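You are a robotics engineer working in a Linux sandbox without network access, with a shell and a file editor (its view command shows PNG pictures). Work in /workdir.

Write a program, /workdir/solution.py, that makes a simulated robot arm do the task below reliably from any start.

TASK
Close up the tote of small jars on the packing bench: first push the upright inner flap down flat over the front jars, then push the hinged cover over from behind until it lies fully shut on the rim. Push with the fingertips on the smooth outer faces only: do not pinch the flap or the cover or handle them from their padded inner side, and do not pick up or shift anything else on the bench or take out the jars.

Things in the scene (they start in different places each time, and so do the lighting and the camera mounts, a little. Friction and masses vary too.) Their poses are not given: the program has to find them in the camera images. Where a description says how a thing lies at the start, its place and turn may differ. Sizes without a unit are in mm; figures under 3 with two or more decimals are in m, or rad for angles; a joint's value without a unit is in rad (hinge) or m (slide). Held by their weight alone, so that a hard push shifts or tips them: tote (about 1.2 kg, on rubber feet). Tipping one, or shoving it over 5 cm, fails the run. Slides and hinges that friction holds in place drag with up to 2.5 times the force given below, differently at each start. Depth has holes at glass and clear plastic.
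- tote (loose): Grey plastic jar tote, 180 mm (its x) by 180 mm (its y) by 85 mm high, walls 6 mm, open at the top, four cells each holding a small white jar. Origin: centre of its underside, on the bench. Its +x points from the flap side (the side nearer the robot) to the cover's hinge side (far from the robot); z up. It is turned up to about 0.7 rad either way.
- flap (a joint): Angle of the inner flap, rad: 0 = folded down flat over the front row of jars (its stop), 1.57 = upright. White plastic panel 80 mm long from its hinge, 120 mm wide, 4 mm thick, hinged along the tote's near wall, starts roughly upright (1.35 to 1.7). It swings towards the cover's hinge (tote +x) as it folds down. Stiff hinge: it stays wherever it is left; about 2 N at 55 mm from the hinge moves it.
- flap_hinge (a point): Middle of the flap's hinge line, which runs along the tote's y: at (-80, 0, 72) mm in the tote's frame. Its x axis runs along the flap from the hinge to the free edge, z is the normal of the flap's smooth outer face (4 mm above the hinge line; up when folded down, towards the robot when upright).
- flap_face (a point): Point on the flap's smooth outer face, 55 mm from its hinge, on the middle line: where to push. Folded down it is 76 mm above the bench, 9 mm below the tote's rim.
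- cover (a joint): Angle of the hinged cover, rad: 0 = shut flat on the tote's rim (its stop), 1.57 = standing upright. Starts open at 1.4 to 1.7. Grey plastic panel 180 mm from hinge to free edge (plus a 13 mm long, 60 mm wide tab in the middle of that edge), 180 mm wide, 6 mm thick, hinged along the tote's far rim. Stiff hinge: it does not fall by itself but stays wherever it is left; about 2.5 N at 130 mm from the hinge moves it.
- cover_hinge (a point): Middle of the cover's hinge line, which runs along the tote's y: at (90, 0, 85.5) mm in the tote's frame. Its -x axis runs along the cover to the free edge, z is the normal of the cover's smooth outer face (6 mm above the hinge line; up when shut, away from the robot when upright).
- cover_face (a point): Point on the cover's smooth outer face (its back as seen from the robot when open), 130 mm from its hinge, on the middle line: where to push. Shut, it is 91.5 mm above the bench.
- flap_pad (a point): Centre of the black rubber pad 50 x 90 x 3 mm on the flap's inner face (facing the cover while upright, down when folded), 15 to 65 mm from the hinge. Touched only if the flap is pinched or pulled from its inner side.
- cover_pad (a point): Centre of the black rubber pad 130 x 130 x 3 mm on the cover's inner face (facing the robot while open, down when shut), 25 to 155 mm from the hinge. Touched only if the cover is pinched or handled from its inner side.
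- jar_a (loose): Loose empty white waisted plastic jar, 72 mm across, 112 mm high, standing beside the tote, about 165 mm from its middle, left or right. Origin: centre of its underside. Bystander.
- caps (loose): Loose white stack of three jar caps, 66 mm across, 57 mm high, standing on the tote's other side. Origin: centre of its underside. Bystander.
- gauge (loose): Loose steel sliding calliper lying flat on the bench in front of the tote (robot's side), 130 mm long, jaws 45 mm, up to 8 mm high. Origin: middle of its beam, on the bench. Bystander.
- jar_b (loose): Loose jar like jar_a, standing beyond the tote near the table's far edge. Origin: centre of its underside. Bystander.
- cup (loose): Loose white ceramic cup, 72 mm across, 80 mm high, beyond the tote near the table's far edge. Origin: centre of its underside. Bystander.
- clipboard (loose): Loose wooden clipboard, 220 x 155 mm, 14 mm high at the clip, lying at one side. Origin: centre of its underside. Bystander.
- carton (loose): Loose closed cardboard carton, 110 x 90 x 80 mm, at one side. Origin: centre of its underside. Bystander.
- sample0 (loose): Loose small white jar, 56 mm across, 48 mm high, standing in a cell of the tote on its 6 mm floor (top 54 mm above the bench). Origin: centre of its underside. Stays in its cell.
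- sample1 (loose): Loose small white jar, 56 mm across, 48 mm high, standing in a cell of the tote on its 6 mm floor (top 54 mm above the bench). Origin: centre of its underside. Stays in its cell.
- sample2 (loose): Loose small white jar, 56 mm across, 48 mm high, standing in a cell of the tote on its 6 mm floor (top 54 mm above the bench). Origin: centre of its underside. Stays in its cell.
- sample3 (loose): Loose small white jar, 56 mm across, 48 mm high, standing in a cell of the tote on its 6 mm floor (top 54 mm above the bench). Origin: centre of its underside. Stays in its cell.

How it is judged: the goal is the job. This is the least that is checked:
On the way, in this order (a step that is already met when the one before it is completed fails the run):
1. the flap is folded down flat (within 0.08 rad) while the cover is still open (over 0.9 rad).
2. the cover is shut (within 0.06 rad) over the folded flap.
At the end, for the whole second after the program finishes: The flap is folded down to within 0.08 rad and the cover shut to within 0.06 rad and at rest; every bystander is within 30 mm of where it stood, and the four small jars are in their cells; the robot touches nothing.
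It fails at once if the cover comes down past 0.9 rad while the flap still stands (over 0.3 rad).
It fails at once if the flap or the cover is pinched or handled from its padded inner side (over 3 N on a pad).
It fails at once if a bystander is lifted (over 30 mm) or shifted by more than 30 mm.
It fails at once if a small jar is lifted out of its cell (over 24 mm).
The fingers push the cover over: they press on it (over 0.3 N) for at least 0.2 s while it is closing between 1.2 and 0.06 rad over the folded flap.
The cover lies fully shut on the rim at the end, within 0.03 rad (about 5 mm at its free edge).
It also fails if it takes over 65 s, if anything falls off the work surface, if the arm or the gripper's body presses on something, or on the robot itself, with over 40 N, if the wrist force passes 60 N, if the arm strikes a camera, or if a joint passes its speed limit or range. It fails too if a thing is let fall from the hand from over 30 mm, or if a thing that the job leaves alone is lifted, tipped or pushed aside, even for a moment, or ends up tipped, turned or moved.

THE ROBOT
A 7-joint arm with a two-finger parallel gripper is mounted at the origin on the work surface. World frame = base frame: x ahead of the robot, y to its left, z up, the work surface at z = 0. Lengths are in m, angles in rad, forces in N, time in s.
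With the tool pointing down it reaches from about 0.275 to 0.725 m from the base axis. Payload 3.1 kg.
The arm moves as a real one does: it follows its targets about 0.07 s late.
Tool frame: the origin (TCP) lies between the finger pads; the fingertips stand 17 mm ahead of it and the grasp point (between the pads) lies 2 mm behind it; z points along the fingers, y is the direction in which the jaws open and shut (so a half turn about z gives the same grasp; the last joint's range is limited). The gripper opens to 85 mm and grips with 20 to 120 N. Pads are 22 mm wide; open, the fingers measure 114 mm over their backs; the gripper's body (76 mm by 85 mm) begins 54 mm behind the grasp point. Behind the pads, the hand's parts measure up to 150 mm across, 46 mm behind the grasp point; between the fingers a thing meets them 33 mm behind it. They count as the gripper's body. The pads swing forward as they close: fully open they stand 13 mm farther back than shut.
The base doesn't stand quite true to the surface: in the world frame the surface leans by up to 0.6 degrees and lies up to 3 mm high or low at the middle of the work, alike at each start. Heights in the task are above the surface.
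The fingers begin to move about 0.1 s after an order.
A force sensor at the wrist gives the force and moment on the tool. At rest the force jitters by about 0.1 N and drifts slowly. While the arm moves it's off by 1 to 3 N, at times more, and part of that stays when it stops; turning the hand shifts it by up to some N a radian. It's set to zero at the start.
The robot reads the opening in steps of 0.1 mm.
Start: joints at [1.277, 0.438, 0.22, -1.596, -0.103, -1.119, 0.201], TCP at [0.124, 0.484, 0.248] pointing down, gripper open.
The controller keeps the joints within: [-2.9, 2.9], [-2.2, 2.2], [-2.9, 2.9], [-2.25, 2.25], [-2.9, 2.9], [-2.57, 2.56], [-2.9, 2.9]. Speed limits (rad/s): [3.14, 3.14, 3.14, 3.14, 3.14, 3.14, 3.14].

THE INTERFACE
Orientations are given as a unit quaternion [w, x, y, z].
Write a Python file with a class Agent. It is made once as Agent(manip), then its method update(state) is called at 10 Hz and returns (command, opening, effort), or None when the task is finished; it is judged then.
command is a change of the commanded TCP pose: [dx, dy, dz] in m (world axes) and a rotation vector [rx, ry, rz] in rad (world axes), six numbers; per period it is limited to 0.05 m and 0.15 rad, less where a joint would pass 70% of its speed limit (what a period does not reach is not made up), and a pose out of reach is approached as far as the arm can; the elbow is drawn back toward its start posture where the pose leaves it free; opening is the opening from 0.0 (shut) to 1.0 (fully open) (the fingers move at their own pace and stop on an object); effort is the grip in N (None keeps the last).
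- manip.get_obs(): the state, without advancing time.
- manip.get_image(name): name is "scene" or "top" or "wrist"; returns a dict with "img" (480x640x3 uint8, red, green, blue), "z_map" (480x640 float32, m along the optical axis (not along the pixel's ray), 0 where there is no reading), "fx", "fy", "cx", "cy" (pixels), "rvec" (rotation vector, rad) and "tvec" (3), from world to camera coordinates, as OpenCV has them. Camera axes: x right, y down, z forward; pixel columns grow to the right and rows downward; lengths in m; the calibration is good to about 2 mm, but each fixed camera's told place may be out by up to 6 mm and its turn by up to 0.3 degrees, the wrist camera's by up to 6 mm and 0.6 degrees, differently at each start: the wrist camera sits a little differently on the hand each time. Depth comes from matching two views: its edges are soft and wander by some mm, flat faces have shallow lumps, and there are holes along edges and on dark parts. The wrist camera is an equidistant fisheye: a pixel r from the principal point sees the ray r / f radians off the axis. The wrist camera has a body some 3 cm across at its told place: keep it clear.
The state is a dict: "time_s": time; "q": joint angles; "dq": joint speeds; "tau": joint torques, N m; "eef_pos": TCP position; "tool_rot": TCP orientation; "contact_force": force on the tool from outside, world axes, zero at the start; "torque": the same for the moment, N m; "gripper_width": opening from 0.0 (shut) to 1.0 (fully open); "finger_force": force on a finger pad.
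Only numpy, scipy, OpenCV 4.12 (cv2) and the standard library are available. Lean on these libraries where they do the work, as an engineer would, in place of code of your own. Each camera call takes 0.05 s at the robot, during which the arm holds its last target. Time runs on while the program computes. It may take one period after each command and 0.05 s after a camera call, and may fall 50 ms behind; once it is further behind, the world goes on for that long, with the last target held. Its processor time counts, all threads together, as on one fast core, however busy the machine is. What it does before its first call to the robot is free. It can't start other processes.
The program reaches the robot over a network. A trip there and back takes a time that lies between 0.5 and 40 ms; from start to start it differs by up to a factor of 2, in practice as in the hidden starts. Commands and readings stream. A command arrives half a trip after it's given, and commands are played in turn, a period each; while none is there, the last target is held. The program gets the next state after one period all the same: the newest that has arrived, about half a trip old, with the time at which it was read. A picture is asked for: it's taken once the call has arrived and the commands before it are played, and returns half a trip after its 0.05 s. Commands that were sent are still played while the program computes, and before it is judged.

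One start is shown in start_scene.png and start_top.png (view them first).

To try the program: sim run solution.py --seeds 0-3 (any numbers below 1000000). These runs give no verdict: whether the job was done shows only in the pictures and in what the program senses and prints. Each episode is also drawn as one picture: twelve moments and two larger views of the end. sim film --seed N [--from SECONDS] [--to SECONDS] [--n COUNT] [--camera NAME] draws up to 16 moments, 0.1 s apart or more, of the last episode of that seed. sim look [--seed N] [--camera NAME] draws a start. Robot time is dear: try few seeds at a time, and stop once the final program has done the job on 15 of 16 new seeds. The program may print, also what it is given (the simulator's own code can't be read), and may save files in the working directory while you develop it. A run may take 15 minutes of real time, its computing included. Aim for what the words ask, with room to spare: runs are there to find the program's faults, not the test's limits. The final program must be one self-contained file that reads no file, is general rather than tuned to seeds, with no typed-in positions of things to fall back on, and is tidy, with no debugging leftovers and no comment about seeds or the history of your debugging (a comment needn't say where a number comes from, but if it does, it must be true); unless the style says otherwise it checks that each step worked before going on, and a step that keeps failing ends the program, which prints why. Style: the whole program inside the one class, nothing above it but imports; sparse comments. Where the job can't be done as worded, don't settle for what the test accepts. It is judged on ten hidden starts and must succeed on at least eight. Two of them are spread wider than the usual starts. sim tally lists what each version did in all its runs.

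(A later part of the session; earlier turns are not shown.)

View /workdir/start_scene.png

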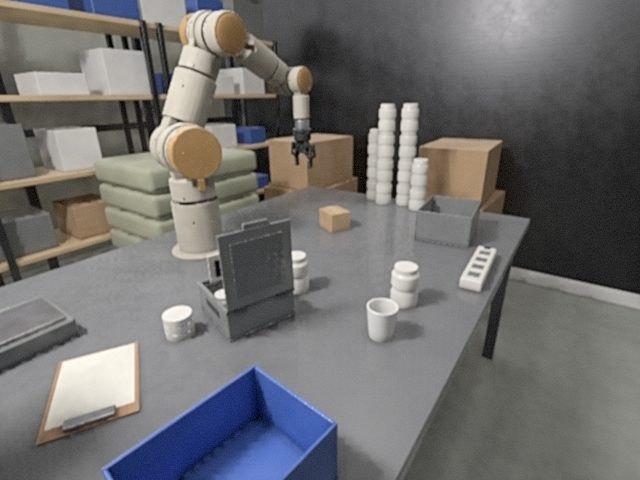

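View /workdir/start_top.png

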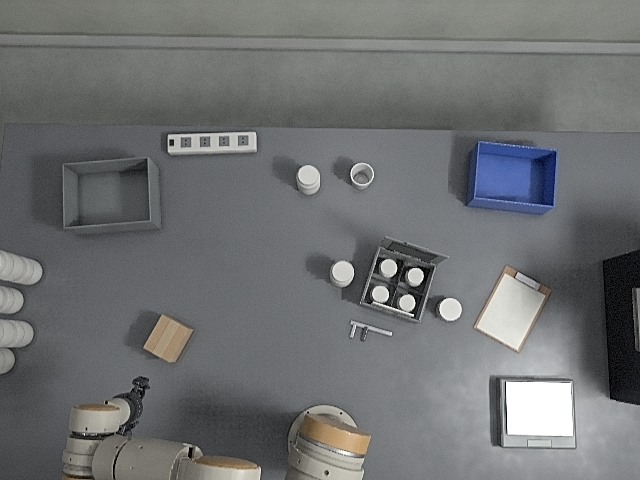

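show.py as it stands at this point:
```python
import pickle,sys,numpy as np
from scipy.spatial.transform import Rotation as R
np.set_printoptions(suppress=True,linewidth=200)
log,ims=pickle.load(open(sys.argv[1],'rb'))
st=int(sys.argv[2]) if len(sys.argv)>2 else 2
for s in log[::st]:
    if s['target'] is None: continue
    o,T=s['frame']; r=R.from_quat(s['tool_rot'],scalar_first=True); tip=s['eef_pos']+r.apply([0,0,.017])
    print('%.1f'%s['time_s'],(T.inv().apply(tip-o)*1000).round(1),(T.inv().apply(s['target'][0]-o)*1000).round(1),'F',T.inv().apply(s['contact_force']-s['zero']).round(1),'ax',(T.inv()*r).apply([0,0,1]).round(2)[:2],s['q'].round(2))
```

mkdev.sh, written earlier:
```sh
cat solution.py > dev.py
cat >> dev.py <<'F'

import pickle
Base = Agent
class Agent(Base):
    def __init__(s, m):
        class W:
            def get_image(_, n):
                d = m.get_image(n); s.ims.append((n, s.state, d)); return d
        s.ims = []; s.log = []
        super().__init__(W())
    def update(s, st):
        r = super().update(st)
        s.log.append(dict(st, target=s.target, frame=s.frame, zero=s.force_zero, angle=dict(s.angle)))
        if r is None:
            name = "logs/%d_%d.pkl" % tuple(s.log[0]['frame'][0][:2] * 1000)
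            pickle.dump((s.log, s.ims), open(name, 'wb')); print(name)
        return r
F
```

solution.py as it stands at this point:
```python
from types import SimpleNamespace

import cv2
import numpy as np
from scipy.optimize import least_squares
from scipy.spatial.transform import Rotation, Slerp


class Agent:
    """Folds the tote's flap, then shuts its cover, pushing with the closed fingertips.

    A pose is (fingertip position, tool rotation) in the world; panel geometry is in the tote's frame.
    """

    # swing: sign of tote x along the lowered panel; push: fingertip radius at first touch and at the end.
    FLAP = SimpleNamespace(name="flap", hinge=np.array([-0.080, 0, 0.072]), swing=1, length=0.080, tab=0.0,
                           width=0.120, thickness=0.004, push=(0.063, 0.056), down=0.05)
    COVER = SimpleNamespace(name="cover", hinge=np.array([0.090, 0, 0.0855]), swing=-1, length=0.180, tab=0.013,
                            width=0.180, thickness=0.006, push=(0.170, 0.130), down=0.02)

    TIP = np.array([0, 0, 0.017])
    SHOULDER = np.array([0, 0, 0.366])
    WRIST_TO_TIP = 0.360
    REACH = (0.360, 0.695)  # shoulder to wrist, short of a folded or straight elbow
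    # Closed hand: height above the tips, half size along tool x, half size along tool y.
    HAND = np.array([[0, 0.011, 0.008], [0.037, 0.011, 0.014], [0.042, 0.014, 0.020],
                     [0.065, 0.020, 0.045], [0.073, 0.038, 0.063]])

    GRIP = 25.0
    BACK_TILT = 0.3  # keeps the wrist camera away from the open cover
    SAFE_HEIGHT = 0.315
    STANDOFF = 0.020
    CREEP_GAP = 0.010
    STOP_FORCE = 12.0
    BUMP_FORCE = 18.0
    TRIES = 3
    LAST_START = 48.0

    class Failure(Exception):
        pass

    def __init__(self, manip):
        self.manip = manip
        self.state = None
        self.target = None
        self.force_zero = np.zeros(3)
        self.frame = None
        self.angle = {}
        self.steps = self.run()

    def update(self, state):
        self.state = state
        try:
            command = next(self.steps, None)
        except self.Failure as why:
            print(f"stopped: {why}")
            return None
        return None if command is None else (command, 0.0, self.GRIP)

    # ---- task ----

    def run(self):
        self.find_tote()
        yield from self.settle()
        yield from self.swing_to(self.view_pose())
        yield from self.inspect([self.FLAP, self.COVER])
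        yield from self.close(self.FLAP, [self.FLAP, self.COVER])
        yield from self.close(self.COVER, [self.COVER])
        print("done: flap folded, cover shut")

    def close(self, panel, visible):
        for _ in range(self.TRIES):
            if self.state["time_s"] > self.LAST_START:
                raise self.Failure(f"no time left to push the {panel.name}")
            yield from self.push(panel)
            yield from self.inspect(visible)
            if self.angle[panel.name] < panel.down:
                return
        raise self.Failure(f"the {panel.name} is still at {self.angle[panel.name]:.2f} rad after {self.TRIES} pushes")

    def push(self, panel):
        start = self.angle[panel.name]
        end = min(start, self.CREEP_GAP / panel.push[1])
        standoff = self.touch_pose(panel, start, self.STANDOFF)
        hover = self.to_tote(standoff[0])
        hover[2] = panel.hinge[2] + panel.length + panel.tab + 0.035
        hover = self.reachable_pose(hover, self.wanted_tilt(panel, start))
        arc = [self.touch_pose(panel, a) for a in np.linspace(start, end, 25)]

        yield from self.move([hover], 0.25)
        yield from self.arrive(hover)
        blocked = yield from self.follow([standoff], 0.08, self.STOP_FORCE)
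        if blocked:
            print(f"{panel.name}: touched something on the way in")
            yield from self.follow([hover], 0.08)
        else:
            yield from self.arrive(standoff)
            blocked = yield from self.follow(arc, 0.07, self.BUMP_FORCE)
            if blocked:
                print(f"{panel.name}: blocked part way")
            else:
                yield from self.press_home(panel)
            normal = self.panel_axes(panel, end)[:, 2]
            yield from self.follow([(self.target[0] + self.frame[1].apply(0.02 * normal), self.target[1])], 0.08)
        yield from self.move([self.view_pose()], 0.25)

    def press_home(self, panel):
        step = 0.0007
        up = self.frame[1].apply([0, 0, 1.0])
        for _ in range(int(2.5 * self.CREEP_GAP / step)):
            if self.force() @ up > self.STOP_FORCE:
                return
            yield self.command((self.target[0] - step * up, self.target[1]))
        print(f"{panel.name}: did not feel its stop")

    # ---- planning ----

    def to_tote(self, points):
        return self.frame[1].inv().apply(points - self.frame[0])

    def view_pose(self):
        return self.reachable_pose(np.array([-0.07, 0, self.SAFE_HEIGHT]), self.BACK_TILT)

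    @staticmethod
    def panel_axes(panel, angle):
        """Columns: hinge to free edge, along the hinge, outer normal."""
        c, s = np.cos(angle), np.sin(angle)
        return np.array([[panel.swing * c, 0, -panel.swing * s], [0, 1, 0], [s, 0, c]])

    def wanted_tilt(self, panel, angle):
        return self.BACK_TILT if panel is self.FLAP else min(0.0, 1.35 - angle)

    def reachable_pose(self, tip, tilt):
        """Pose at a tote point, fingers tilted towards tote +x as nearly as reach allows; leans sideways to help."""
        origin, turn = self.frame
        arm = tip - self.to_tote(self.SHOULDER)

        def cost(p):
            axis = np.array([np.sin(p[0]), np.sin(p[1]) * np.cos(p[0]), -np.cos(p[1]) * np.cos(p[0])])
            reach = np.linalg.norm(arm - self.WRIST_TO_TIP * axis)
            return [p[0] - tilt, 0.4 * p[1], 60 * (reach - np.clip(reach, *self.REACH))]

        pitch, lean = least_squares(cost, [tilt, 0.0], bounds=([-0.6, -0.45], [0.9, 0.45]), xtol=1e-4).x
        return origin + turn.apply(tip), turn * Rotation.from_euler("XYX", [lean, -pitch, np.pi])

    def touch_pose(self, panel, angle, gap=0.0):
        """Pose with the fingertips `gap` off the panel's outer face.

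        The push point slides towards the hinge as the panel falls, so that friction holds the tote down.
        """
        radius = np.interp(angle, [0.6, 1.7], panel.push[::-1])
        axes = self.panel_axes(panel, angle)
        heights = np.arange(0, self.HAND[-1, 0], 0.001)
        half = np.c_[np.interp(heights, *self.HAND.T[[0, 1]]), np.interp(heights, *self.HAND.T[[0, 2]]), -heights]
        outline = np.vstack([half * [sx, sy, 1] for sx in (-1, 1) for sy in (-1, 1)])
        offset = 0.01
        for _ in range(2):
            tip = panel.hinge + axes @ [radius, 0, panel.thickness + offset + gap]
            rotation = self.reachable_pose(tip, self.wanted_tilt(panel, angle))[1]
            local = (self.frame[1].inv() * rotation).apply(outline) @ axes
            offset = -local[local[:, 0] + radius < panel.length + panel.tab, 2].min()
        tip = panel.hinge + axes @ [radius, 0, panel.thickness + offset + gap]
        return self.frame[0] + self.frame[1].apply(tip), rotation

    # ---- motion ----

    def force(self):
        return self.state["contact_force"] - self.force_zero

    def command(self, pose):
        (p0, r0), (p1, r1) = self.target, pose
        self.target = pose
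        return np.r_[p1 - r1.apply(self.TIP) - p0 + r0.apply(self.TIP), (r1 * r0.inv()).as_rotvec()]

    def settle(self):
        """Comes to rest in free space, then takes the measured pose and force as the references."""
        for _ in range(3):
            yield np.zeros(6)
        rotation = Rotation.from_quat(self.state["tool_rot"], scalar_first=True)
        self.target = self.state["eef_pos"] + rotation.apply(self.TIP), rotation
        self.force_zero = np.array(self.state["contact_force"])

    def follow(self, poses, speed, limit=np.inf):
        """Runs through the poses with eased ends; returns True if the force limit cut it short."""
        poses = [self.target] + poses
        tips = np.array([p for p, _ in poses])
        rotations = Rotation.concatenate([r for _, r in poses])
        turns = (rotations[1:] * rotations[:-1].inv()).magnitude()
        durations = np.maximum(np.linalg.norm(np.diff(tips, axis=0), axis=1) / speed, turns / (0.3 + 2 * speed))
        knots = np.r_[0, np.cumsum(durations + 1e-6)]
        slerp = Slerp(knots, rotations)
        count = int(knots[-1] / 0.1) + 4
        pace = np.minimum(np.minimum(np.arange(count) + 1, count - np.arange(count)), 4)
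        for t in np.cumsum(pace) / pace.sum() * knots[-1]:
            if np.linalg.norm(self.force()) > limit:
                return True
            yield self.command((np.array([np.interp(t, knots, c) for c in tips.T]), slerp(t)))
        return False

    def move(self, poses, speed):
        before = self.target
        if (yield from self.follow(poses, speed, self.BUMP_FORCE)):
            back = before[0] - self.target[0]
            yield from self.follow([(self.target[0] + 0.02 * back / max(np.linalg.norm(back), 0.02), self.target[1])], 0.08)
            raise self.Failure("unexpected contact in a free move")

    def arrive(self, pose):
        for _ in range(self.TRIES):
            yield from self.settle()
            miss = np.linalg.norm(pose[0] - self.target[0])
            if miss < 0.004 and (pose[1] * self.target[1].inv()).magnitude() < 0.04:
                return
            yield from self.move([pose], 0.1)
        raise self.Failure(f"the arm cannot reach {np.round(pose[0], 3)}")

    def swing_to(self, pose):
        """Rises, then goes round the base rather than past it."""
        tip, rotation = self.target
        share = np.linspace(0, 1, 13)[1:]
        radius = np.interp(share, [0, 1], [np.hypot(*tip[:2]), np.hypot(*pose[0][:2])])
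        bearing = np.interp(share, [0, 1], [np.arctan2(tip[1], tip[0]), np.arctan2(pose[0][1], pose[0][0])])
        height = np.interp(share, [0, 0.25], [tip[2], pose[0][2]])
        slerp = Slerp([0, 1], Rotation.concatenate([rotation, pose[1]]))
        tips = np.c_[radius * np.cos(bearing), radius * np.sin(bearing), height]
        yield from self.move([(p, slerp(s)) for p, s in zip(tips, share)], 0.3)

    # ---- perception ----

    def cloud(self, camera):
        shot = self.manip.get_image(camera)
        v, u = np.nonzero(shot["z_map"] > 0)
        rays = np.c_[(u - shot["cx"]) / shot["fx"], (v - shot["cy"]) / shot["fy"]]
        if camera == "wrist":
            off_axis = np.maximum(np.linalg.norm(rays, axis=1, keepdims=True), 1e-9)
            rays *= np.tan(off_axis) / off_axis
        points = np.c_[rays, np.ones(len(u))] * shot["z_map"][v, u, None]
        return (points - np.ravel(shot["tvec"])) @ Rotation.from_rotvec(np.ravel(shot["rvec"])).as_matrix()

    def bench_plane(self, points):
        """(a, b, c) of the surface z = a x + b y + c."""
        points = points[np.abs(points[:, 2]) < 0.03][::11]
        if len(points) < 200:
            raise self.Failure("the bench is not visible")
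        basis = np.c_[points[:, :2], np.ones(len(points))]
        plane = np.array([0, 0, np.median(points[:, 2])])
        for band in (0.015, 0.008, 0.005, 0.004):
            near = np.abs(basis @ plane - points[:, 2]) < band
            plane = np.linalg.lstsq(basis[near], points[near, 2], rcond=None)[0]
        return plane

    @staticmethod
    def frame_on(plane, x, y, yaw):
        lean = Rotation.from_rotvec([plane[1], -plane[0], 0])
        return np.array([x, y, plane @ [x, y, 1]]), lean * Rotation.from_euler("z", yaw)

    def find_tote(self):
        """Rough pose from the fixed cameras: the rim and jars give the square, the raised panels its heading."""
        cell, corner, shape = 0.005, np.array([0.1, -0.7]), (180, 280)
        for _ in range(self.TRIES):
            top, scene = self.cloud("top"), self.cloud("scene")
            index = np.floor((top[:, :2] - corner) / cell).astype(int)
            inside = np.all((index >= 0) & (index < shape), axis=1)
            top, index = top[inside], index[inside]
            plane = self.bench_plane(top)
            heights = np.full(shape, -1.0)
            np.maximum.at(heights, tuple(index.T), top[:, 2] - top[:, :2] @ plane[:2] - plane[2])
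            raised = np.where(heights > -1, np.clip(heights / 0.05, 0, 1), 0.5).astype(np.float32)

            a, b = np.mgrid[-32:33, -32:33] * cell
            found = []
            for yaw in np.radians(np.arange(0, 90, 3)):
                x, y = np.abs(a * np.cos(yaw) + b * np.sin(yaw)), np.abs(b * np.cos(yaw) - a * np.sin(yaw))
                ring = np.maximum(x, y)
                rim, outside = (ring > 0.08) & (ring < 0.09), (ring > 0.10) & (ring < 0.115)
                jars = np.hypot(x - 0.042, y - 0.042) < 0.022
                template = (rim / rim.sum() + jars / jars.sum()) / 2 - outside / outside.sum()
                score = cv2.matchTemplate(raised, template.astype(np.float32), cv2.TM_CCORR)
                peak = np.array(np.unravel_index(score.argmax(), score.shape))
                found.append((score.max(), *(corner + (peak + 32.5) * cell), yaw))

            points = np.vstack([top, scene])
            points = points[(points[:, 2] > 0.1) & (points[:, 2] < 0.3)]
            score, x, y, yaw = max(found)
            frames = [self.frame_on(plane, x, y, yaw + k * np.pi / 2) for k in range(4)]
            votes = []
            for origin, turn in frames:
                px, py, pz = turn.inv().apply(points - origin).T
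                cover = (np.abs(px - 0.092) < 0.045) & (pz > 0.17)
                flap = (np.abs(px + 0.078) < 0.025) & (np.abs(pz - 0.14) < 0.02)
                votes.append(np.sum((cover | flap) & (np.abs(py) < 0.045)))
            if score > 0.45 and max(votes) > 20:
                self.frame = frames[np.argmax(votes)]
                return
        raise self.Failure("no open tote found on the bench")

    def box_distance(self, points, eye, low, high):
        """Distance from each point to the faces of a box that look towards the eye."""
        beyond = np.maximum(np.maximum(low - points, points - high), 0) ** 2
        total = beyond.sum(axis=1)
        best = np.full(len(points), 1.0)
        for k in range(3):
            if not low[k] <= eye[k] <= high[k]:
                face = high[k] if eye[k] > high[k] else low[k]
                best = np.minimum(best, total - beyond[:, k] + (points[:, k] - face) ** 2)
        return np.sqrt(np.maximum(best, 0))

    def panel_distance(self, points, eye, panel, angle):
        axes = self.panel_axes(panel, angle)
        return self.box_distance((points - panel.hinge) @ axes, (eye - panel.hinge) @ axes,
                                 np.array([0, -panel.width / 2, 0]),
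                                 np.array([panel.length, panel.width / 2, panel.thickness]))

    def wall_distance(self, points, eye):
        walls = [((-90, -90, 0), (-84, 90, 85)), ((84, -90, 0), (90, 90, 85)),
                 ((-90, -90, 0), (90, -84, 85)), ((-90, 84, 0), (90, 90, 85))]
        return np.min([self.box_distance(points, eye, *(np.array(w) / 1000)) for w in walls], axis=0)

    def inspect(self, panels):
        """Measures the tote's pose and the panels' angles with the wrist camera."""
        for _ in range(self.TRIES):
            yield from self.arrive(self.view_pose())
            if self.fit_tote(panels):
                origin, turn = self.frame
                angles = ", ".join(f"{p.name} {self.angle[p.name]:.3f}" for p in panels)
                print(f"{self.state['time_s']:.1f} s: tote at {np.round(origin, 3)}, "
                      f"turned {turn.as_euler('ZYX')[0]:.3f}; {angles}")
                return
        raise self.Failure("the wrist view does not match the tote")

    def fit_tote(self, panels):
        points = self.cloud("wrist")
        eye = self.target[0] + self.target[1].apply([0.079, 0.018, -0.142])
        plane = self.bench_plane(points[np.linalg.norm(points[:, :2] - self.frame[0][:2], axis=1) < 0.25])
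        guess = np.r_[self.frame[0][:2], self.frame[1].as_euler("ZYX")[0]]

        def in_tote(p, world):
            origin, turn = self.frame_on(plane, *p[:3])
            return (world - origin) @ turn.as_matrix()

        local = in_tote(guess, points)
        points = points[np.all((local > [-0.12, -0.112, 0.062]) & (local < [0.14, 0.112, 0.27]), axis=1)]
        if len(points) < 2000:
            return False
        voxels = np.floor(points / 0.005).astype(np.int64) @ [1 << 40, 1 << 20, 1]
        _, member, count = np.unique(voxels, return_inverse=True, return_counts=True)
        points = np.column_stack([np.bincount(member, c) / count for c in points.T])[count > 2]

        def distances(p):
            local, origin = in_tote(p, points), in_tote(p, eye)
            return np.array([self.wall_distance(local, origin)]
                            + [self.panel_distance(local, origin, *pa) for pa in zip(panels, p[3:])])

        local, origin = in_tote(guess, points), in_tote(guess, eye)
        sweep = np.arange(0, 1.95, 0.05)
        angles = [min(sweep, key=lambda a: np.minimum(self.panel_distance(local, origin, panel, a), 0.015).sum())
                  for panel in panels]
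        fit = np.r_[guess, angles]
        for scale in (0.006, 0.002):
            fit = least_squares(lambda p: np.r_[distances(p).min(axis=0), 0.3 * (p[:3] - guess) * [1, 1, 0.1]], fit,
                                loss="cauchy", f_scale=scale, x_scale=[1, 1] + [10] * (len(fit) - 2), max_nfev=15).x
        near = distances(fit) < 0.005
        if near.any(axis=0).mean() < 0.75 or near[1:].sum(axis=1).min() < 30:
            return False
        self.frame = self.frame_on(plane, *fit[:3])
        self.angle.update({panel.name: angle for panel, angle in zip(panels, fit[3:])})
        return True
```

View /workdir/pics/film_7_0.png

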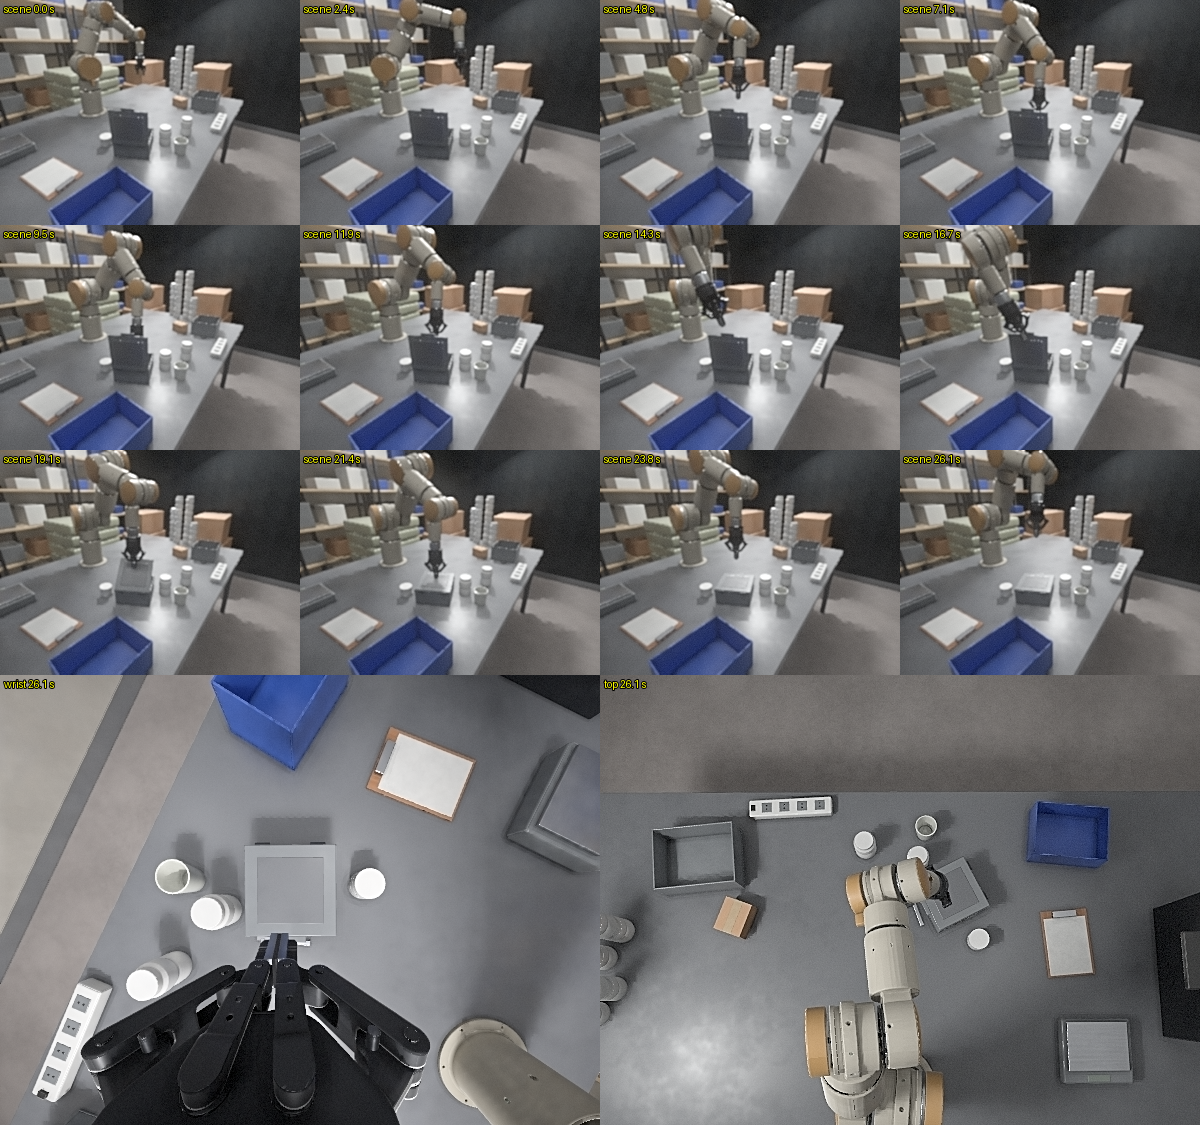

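```bash
cd /workdir; sim film --seed 0 --from 16.3 --to 17.8 --n 6 --camera scene
```

```text
picture: /workdir/pics/part_0_0.png
```

View /workdir/pics/part_0_0.png

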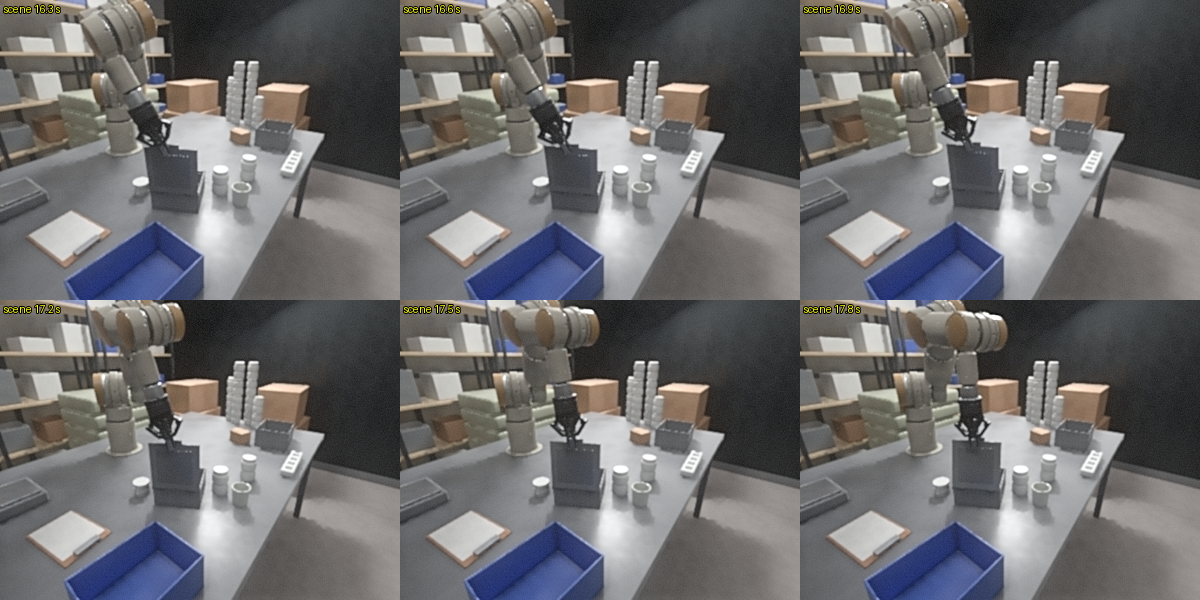

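```bash
cd /workdir; python3 - <<'E'
s=open('solution.py').read()
def rep(a,b):
    global s
    assert s.count(a)==1,a
    s=s.replace(a,b)
rep('''    # swing: sign of tote x along the lowered panel; push: fingertip radius at first touch and at the end.
''','''    # swing: sign of tote x along the lowered panel; down: largest angle that counts as closed;
    # radii: where the fingertips' leading edge runs at first touch, just after it, low down and at the stop.
''')
rep("push=(0.063, 0.056), down=0.05","down=0.05, radii=(0.066, 0.057, 0.055, 0.063)")
rep("push=(0.170, 0.130), down=0.02","down=0.02, radii=(0.176, 0.153, 0.130, 0.130)")
rep("REACH = (0.360, 0.695)","REACH = (0.360, 0.700)")
rep('''        self.angle = {}
''','''        self.angle = {}
        self.height_bias = 0.0
''')
rep('''        start = self.angle[panel.name]
        end = min(start, self.CREEP_GAP / panel.push[1])
''','''        start = self.angle[panel.name]
        end = min(start, self.CREEP_GAP / panel.radii[-1])
''')
rep("np.linspace(start, end, 25)","np.linspace(start, end, 30)")
rep('''        up = self.frame[1].apply([0, 0, 1.0])
        for _ in range(int(2.5 * self.CREEP_GAP / step)):
            if self.force() @ up > self.STOP_FORCE:
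                return
''','''        up = self.frame[1].apply([0, 0, 1.0])
        expected = self.touch_pose(panel, 0.0)[0]
        for _ in range(int(2.5 * self.CREEP_GAP / step)):
            if self.force() @ up > self.STOP_FORCE:
                # The stop's known height shows how far the wrist camera is out.
                miss = (self.measured_pose()[0] - expected) @ up
                self.height_bias = np.clip(self.height_bias + miss, -0.01, 0.005)
                return
''')
rep('''        The push point slides towards the hinge as the panel falls, so that friction holds the tote down.
        """
        radius = np.interp(angle, [0.6, 1.7], panel.push[::-1])
''','''        The fingertips come in aslant and keep sliding towards the hinge: their friction then presses the tote
        onto the bench, where a square push on a stiff hinge would slide or tip it.
        """
        first = max(self.angle[panel.name], 1.3)
        radius = np.interp(-angle, [-first, 0.3 - first, -0.45, -0.15], panel.radii) + 0.5 * gap
''')
rep('''        offset = 0.01
        for _ in range(2):
            tip = panel.hinge + axes @ [radius, 0, panel.thickness + offset + gap]
            rotation = self.reachable_pose(tip, self.wanted_tilt(panel, angle))[1]
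            local = (self.frame[1].inv() * rotation).apply(outline) @ axes
            offset = -local[local[:, 0] + radius < panel.length + panel.tab, 2].min()
        tip = panel.hinge + axes @ [radius, 0, panel.thickness + offset + gap]
        return self.frame[0] + self.frame[1].apply(tip), rotation
''','''        hinge = panel.hinge + [0, 0, self.height_bias]
        tip = hinge + axes @ [radius, 0, panel.thickness + gap]
        for _ in range(2):
            rotation = self.reachable_pose(tip, self.wanted_tilt(panel, angle))[1]
            to_panel = axes.T @ (self.frame[1].inv() * rotation).as_matrix()
            along = radius - panel.swing * self.HAND[0, 1] * to_panel[0, 0]
            hand = outline @ to_panel.T
            clearance = -hand[hand[:, 0] + along < panel.length + panel.tab + gap, 2].min()
            tip = hinge + axes @ [along, 0, panel.thickness + clearance + gap]
        return self.frame[0] + self.frame[1].apply(tip), rotation
''')
rep('''        for _ in range(3):
            yield np.zeros(6)
        rotation = Rotation.from_quat(self.state["tool_rot"], scalar_first=True)
        self.target = self.state["eef_pos"] + rotation.apply(self.TIP), rotation
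''','''        for _ in range(5):
            yield np.zeros(6)
        self.target = self.measured_pose()
''')
rep('''    def command(self, pose):''','''    def measured_pose(self):
        rotation = Rotation.from_quat(self.state["tool_rot"], scalar_first=True)
        return self.state["eef_pos"] + rotation.apply(self.TIP), rotation

    def command(self, pose):''')
rep("follow(arc, 0.07,","follow(arc, 0.06,")
open('solution.py','w').write(s)
E
sed -i 's/angle=dict(s.angle))/angle=dict(s.angle), bias=s.height_bias)/; s/; print(name)/; print(name, "bias", sorted({round(l["bias"],4) for l in s.log}))/' mkdev.sh
sh mkdev.sh; sim run dev.py --seeds 0; python3 show.py logs/617_-192.pkl 1 | awk '($1>7.5&&$1<10)||($1>17.2&&$1<22)' | cut -c1-100
```

```text
seed 0: ran (27.43 s, 0.33 s of it while the program computed)
  peaks (forces smoothed over 0.04 s; joint_speed as a share of its limit): {'wrist_N': 17.9, 'joint_speed': 0.29}
  printed:
    4.5 s: tote at [ 0.605 -0.186  0.006], turned -1.102; flap 1.586, cover 1.627
    13.9 s: tote at [ 0.605 -0.186  0.006], turned -1.104; flap -0.006, cover 1.634
    26.0 s: tote at [ 0.605 -0.185  0.006], turned -1.083; cover -0.000
    done: flap folded, cover shut
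    logs/617_-192.pkl bias [np.float64(-0.0042), np.float64(-0.0027), 0.0]
seed 0 drawn, picture: /workdir/pics/film_9_0.png
1 run
7.7 [-113.1   -1.7  143.5] [-106.6   -0.9  139.9] F [-0.1 -0.5 -0.1] ax [ 0.29 -0.  ] [ 0.17  0.67 -
7.8 [-110.3   -1.8  143.3] [-101.3   -0.5  137.4] F [-0.5 -0.3  0.1] ax [ 0.3 -0. ] [ 0.16  0.67 -0.
7.8 [-106.1   -1.9  143. ] [-96.1  -0.  135. ] F [-0.3 -0.3  0.4] ax [0.3 0. ] [ 0.15  0.67 -0.07 -1
8.0 [-100.3   -0.4  140.7] [-90.8  -0.  132.6] F [-0.3 -0.2  0.2] ax [0.3 0. ] [ 0.14  0.68 -0.07 -1
8.1 [-94.9   0.  137.2] [-85.6   0.  129.9] F [-0.4  0.  -0.6] ax [0.3 0. ] [ 0.13  0.69 -0.07 -1.66
8.2 [-90.    0.2 134.2] [-80.8  -0.  126.6] F [-2.7 -1.1  2.1] ax [0.3 0. ] [ 0.12  0.69 -0.06 -1.65
8.2 [-84.8   0.5 131.4] [-75.8  -0.  123.9] F [-2.1 -0.3  2.5] ax [0.3 0. ] [ 0.1   0.7  -0.06 -1.65
8.3 [-79.9   0.5 128.1] [-70.4  -0.  121.8] F [-2.1 -0.8  3. ] ax [0.3 0. ] [ 0.09  0.71 -0.06 -1.64
8.4 [-74.9   0.4 125.2] [-65.2   0.  119.3] F [-2.6 -0.7  3.1] ax [0.3 0. ] [ 0.08  0.72 -0.05 -1.64
8.6 [-69.2   0.4 123.4] [-60.2   0.  116.2] F [-1.7 -0.6  3.3] ax [0.3 0. ] [ 0.07  0.73 -0.05 -1.63
8.7 [-63.7   0.5 121. ] [-55.7   0.  112.6] F [-0.7 -1.   3. ] ax [0.3 0. ] [ 0.06  0.73 -0.04 -1.62
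8.8 [-58.9   0.5 117.7] [-51.5   0.  108.6] F [-1.3  0.2  3.9] ax [0.3 0. ] [ 0.05  0.74 -0.04 -1.62
8.8 [-54.4   0.5 114. ] [-47.7  -0.  104.2] F [-1.4 -0.7  3.7] ax [0.3 0. ] [ 0.04  0.75 -0.04 -1.61
8.9 [-50.2   0.5 109.9] [-44.5   0.   99.3] F [-0.5 -1.4  4. ] ax [0.3 0. ] [ 0.03  0.76 -0.04 -1.61
9.1 [-46.6   0.5 105.4] [-40.9   0.   94.9] F [ 0.2 -0.9  4.5] ax [0.3 0. ] [ 0.02  0.77 -0.04 -1.6 
9.2 [-43.4   0.5 100.5] [-36.5   0.   91.1] F [0.5 0.  4.4] ax [0.3 0. ] [ 0.02  0.78 -0.03 -1.6  -0
9.2 [-40.    0.5  96. ] [-33.1   0.   88.4] F [ 0.  -0.2  3.7] ax [0.3 0. ] [ 0.01  0.79 -0.03 -1.6 
9.3 [-36.8   0.4  91.5] [-30.8  -0.   86.6] F [-3.2  0.3  0.9] ax [0.29 0.  ] [ 0.    0.8  -0.03 -1.
9.4 [-33.3   0.4  88.9] [-29.7  -0.   85.7] F [-2.8  0.1  1.7] ax [0.29 0.  ] [-0.01  0.81 -0.03 -1.
9.6 [-30.5   0.3  87.9] [-29.7  -0.   85. ] F [-2.4  0.1  1.3] ax [0.3 0. ] [-0.01  0.81 -0.03 -1.58
9.7 [-29.5   0.3  87.3] [-29.7  -0.   84.3] F [-2.5 -0.4  1.9] ax [0.3 0. ] [-0.01  0.81 -0.03 -1.58
9.8 [-29.3   0.4  87. ] [-29.7  -0.   83.6] F [-2.4 -1.8  2.2] ax [0.3 0. ] [-0.01  0.81 -0.03 -1.58
9.8 [-29.1   0.5  86.4] [-29.7  -0.   82.9] F [-1.9 -2.4  2.8] ax [0.3 0. ] [-0.01  0.81 -0.03 -1.58
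9.9 [-28.9   0.7  85.8] [-29.7  -0.   82.2] F [-1.  -2.9  2.9] ax [0.3 0. ] [-0.01  0.82 -0.03 -1.58
17.3 [140.7  -0.6 265.2] [139.4  -0.5 264.7] F [0. 0. 0.] ax [-0.04  0.44] [-0.82  0.76  0.59 -0.92 
17.4 [140.6  -0.6 264.9] [136.7  -0.5 263.5] F [ 0.2 -0.2 -0.2] ax [-0.04  0.44] [-0.82  0.76  0.59 
17.5 [139.9   0.  264.7] [132.7  -0.4 261.8] F [-0.1  0.1 -0.2] ax [-0.04  0.44] [-0.82  0.76  0.6  
17.6 [138.    0.1 264.2] [127.3  -0.2 259.4] F [-0.4  0.  -0.5] ax [-0.05  0.44] [-0.82  0.76  0.6  
17.7 [133.9  -1.  263.2] [121.9  -0.1 257.1] F [-0.4 -0.5 -0.2] ax [-0.06  0.43] [-0.83  0.76  0.61 
17.8 [128.   -0.4 262.6] [116.4   0.  254.9] F [-0.3 -0.1 -0.3] ax [-0.08  0.43] [-0.83  0.76  0.62 
17.9 [123.7  -0.1 262.1] [110.9  -0.  252.8] F [ 4.7 -0.2  3.5] ax [-0.09  0.43] [-0.83  0.76  0.62 
18.0 [119.   -0.8 259.3] [106.1  -0.  250.9] F [3.5 0.2 3.7] ax [-0.1   0.43] [-0.83  0.77  0.63 -0.
18.1 [114.1  -2.7 255.8] [101.9  -0.  249.1] F [4.3 0.5 3.3] ax [-0.11  0.42] [-0.83  0.77  0.63 -0.
18.2 [108.2  -2.1 252.2] [ 97.7  -0.  247.3] F [ 4.3 -2.1  3.2] ax [-0.11  0.39] [-0.81  0.77  0.62 
18.3 [102.1  -1.  247.6] [ 93.7  -0.  245.3] F [ 4.3 -1.7  3.6] ax [-0.11  0.35] [-0.77  0.77  0.61 
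18.4 [ 96.9  -0.3 244.6] [ 89.7   0.  243.3] F [ 3.9 -0.8  4.5] ax [-0.09  0.31] [-0.74  0.77  0.59 
18.5 [ 92.9  -0.1 242.8] [ 85.9  -0.  241.2] F [ 4.  -1.1  3.6] ax [-0.08  0.27] [-0.71  0.77  0.58 
18.6 [ 88.9   0.  240.9] [ 82.1  -0.  239. ] F [ 3.5 -1.4  4.6] ax [-0.06  0.24] [-0.68  0.77  0.57 
18.7 [ 84.9   0.1 239.1] [ 78.4   0.  236.7] F [ 3.9 -0.7  4.1] ax [-0.05  0.2 ] [-0.65  0.77  0.56 
18.8 [ 81.3   0.1 238.3] [ 74.5   0.  234.3] F [ 3.8 -1.2  4.6] ax [-0.03  0.17] [-0.62  0.77  0.54 
18.9 [ 77.8   0.1 237.8] [ 69.4  -0.  231.3] F [ 3.2 -1.6  2.5] ax [-0.01  0.13] [-0.59  0.77  0.53 
19.0 [ 73.6   0.4 236.7] [ 64.1  -0.  228.7] F [ 3.5 -2.8  4.1] ax [0.01 0.1 ] [-0.56  0.77  0.52 -0
19.1 [ 68.1   1.1 233.4] [ 58.8  -0.  226.2] F [ 3.  -1.6  4.5] ax [0.01 0.07] [-0.54  0.77  0.51 -0
19.2 [ 62.9   1.1 230.1] [ 53.6  -0.  223.5] F [2.6 0.  5.5] ax [0.01 0.05] [-0.52  0.78  0.51 -0.96
19.3 [ 57.9   0.8 227.6] [ 48.5  -0.  220.6] F [ 2.6 -0.1  5.1] ax [0.01 0.04] [-0.51  0.78  0.5  -0
19.4 [ 52.8   0.7 224.9] [ 43.5  -0.  217.5] F [ 2.7 -0.4  4.9] ax [0.   0.02] [-0.5   0.79  0.5  -0
19.5 [ 47.5   0.7 221.7] [ 38.6   0.  214.2] F [ 2.7 -0.1  5.3] ax [0.   0.01] [-0.49  0.79  0.5  -0
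19.6 [ 41.9  -0.9 217.1] [ 33.9   0.  210.7] F [2.1 1.5 5.8] ax [-0. -0.] [-0.48  0.79  0.49 -0.99 -
19.7 [ 37.1  -2.4 210.3] [ 29.3   0.  207. ] F [1.8 1.3 4.1] ax [-0.   -0.01] [-0.48  0.79  0.48 -1.
19.8 [ 32.6  -2.3 207.6] [ 24.9   0.  203.1] F [ 2.7 -0.3  3.3] ax [-0.   -0.01] [-0.47  0.78  0.47 
19.9 [ 29.2  -2.2 205.8] [ 20.6   0.  199.1] F [ 4.8 -2.   0.4] ax [ 0.   -0.01] [-0.46  0.77  0.46 
20.0 [ 24.9  -2.  203. ] [ 16.5   0.  194.9] F [ 4.6 -2.9  1.3] ax [ 0. -0.] [-0.46  0.76  0.45 -1.0
20.1 [ 20.2  -1.7 199.5] [ 12.7   0.  190.5] F [ 2.6 -3.7  3. ] ax [ 0. -0.] [-0.45  0.76  0.44 -1.1
20.2 [ 15.9  -0.7 195.7] [  8.9   0.  185.9] F [ 2.3 -3.6  4.7] ax [ 0. -0.] [-0.45  0.75  0.43 -1.1
20.3 [ 11.8   0.1 191.4] [  5.4   0.  181.2] F [ 1.6 -2.5  5. ] ax [0. 0.] [-0.44  0.75  0.43 -1.14 
20.4 [  7.9   0.6 186.9] [  2.1   0.  176.4] F [ 0.7 -1.4  5.6] ax [0. 0.] [-0.43  0.75  0.42 -1.16 
20.5 [  4.2   0.9 182.2] [ -1.    0.  171.4] F [-0.1 -1.4  5.8] ax [0. 0.] [-0.43  0.75  0.41 -1.18 
20.6 [  0.8   1.2 177.4] [ -3.9  -0.  166.3] F [-0.1 -0.7  5.8] ax [0. 0.] [-0.42  0.75  0.4  -1.2  
20.7 [ -2.4   1.3 172.5] [ -6.5  -0.  161. ] F [-0.4 -0.3  5.2] ax [0. 0.] [-0.42  0.75  0.4  -1.21 
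20.8 [ -5.1   1.4 168.1] [ -8.9   0.  155.7] F [-0.6 -1.3  5.8] ax [0. 0.] [-0.41  0.75  0.39 -1.23 
20.9 [ -7.6   1.6 163.9] [-11.1   0.  150.2] F [-0.5 -0.8  5.7] ax [0. 0.] [-0.41  0.75  0.39 -1.24 
21.0 [ -9.6   1.8 160. ] [-13.    0.  144.6] F [-0.5 -1.1  5.3] ax [0.   0.01] [-0.4   0.75  0.38 -1
21.1 [-11.3   2.1 156.1] [-15.5   0.  139.3] F [-0.7 -1.1  5.9] ax [0.01 0.01] [-0.4   0.75  0.37 -1
21.2 [-13.4   2.3 150.3] [-18.   0. 134.] F [-1.1 -0.8  5.7] ax [0.01 0.01] [-0.39  0.75  0.37 -1.28
21.3 [-16.    2.4 144.8] [-20.2   0.  128.6] F [-2.1 -0.5  5.8] ax [0.01 0.01] [-0.39  0.75  0.36 -1
21.4 [-18.6   2.4 139.5] [-22.2  -0.  123. ] F [-2.3 -1.1  5.6] ax [0.01 0.01] [-0.38  0.76  0.36 -1
21.5 [-20.9   2.5 134.1] [-24.   -0.  117.4] F [-2.2 -1.2  5.5] ax [0.01 0.01] [-0.38  0.76  0.35 -1
21.6 [-23.    2.5 128.5] [-25.5  -0.  111.8] F [-3.3 -1.   5.1] ax [0.01 0.01] [-0.37  0.77  0.35 -1
21.7 [-24.8   2.5 122.8] [-26.7   0.  106. ] F [-2.8 -1.1  5. ] ax [0.01 0.01] [-0.37  0.77  0.34 -1
21.8 [-26.4   2.5 116.7] [-27.5   0.  101.7] F [-3.6 -0.2  5. ] ax [0.   0.01] [-0.36  0.78  0.34 -1
21.9 [-27.9   2.5 110.1] [-27.9   0.   98.8] F [-2.9  0.1  4.8] ax [0.   0.01] [-0.36  0.79  0.33 -1
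```

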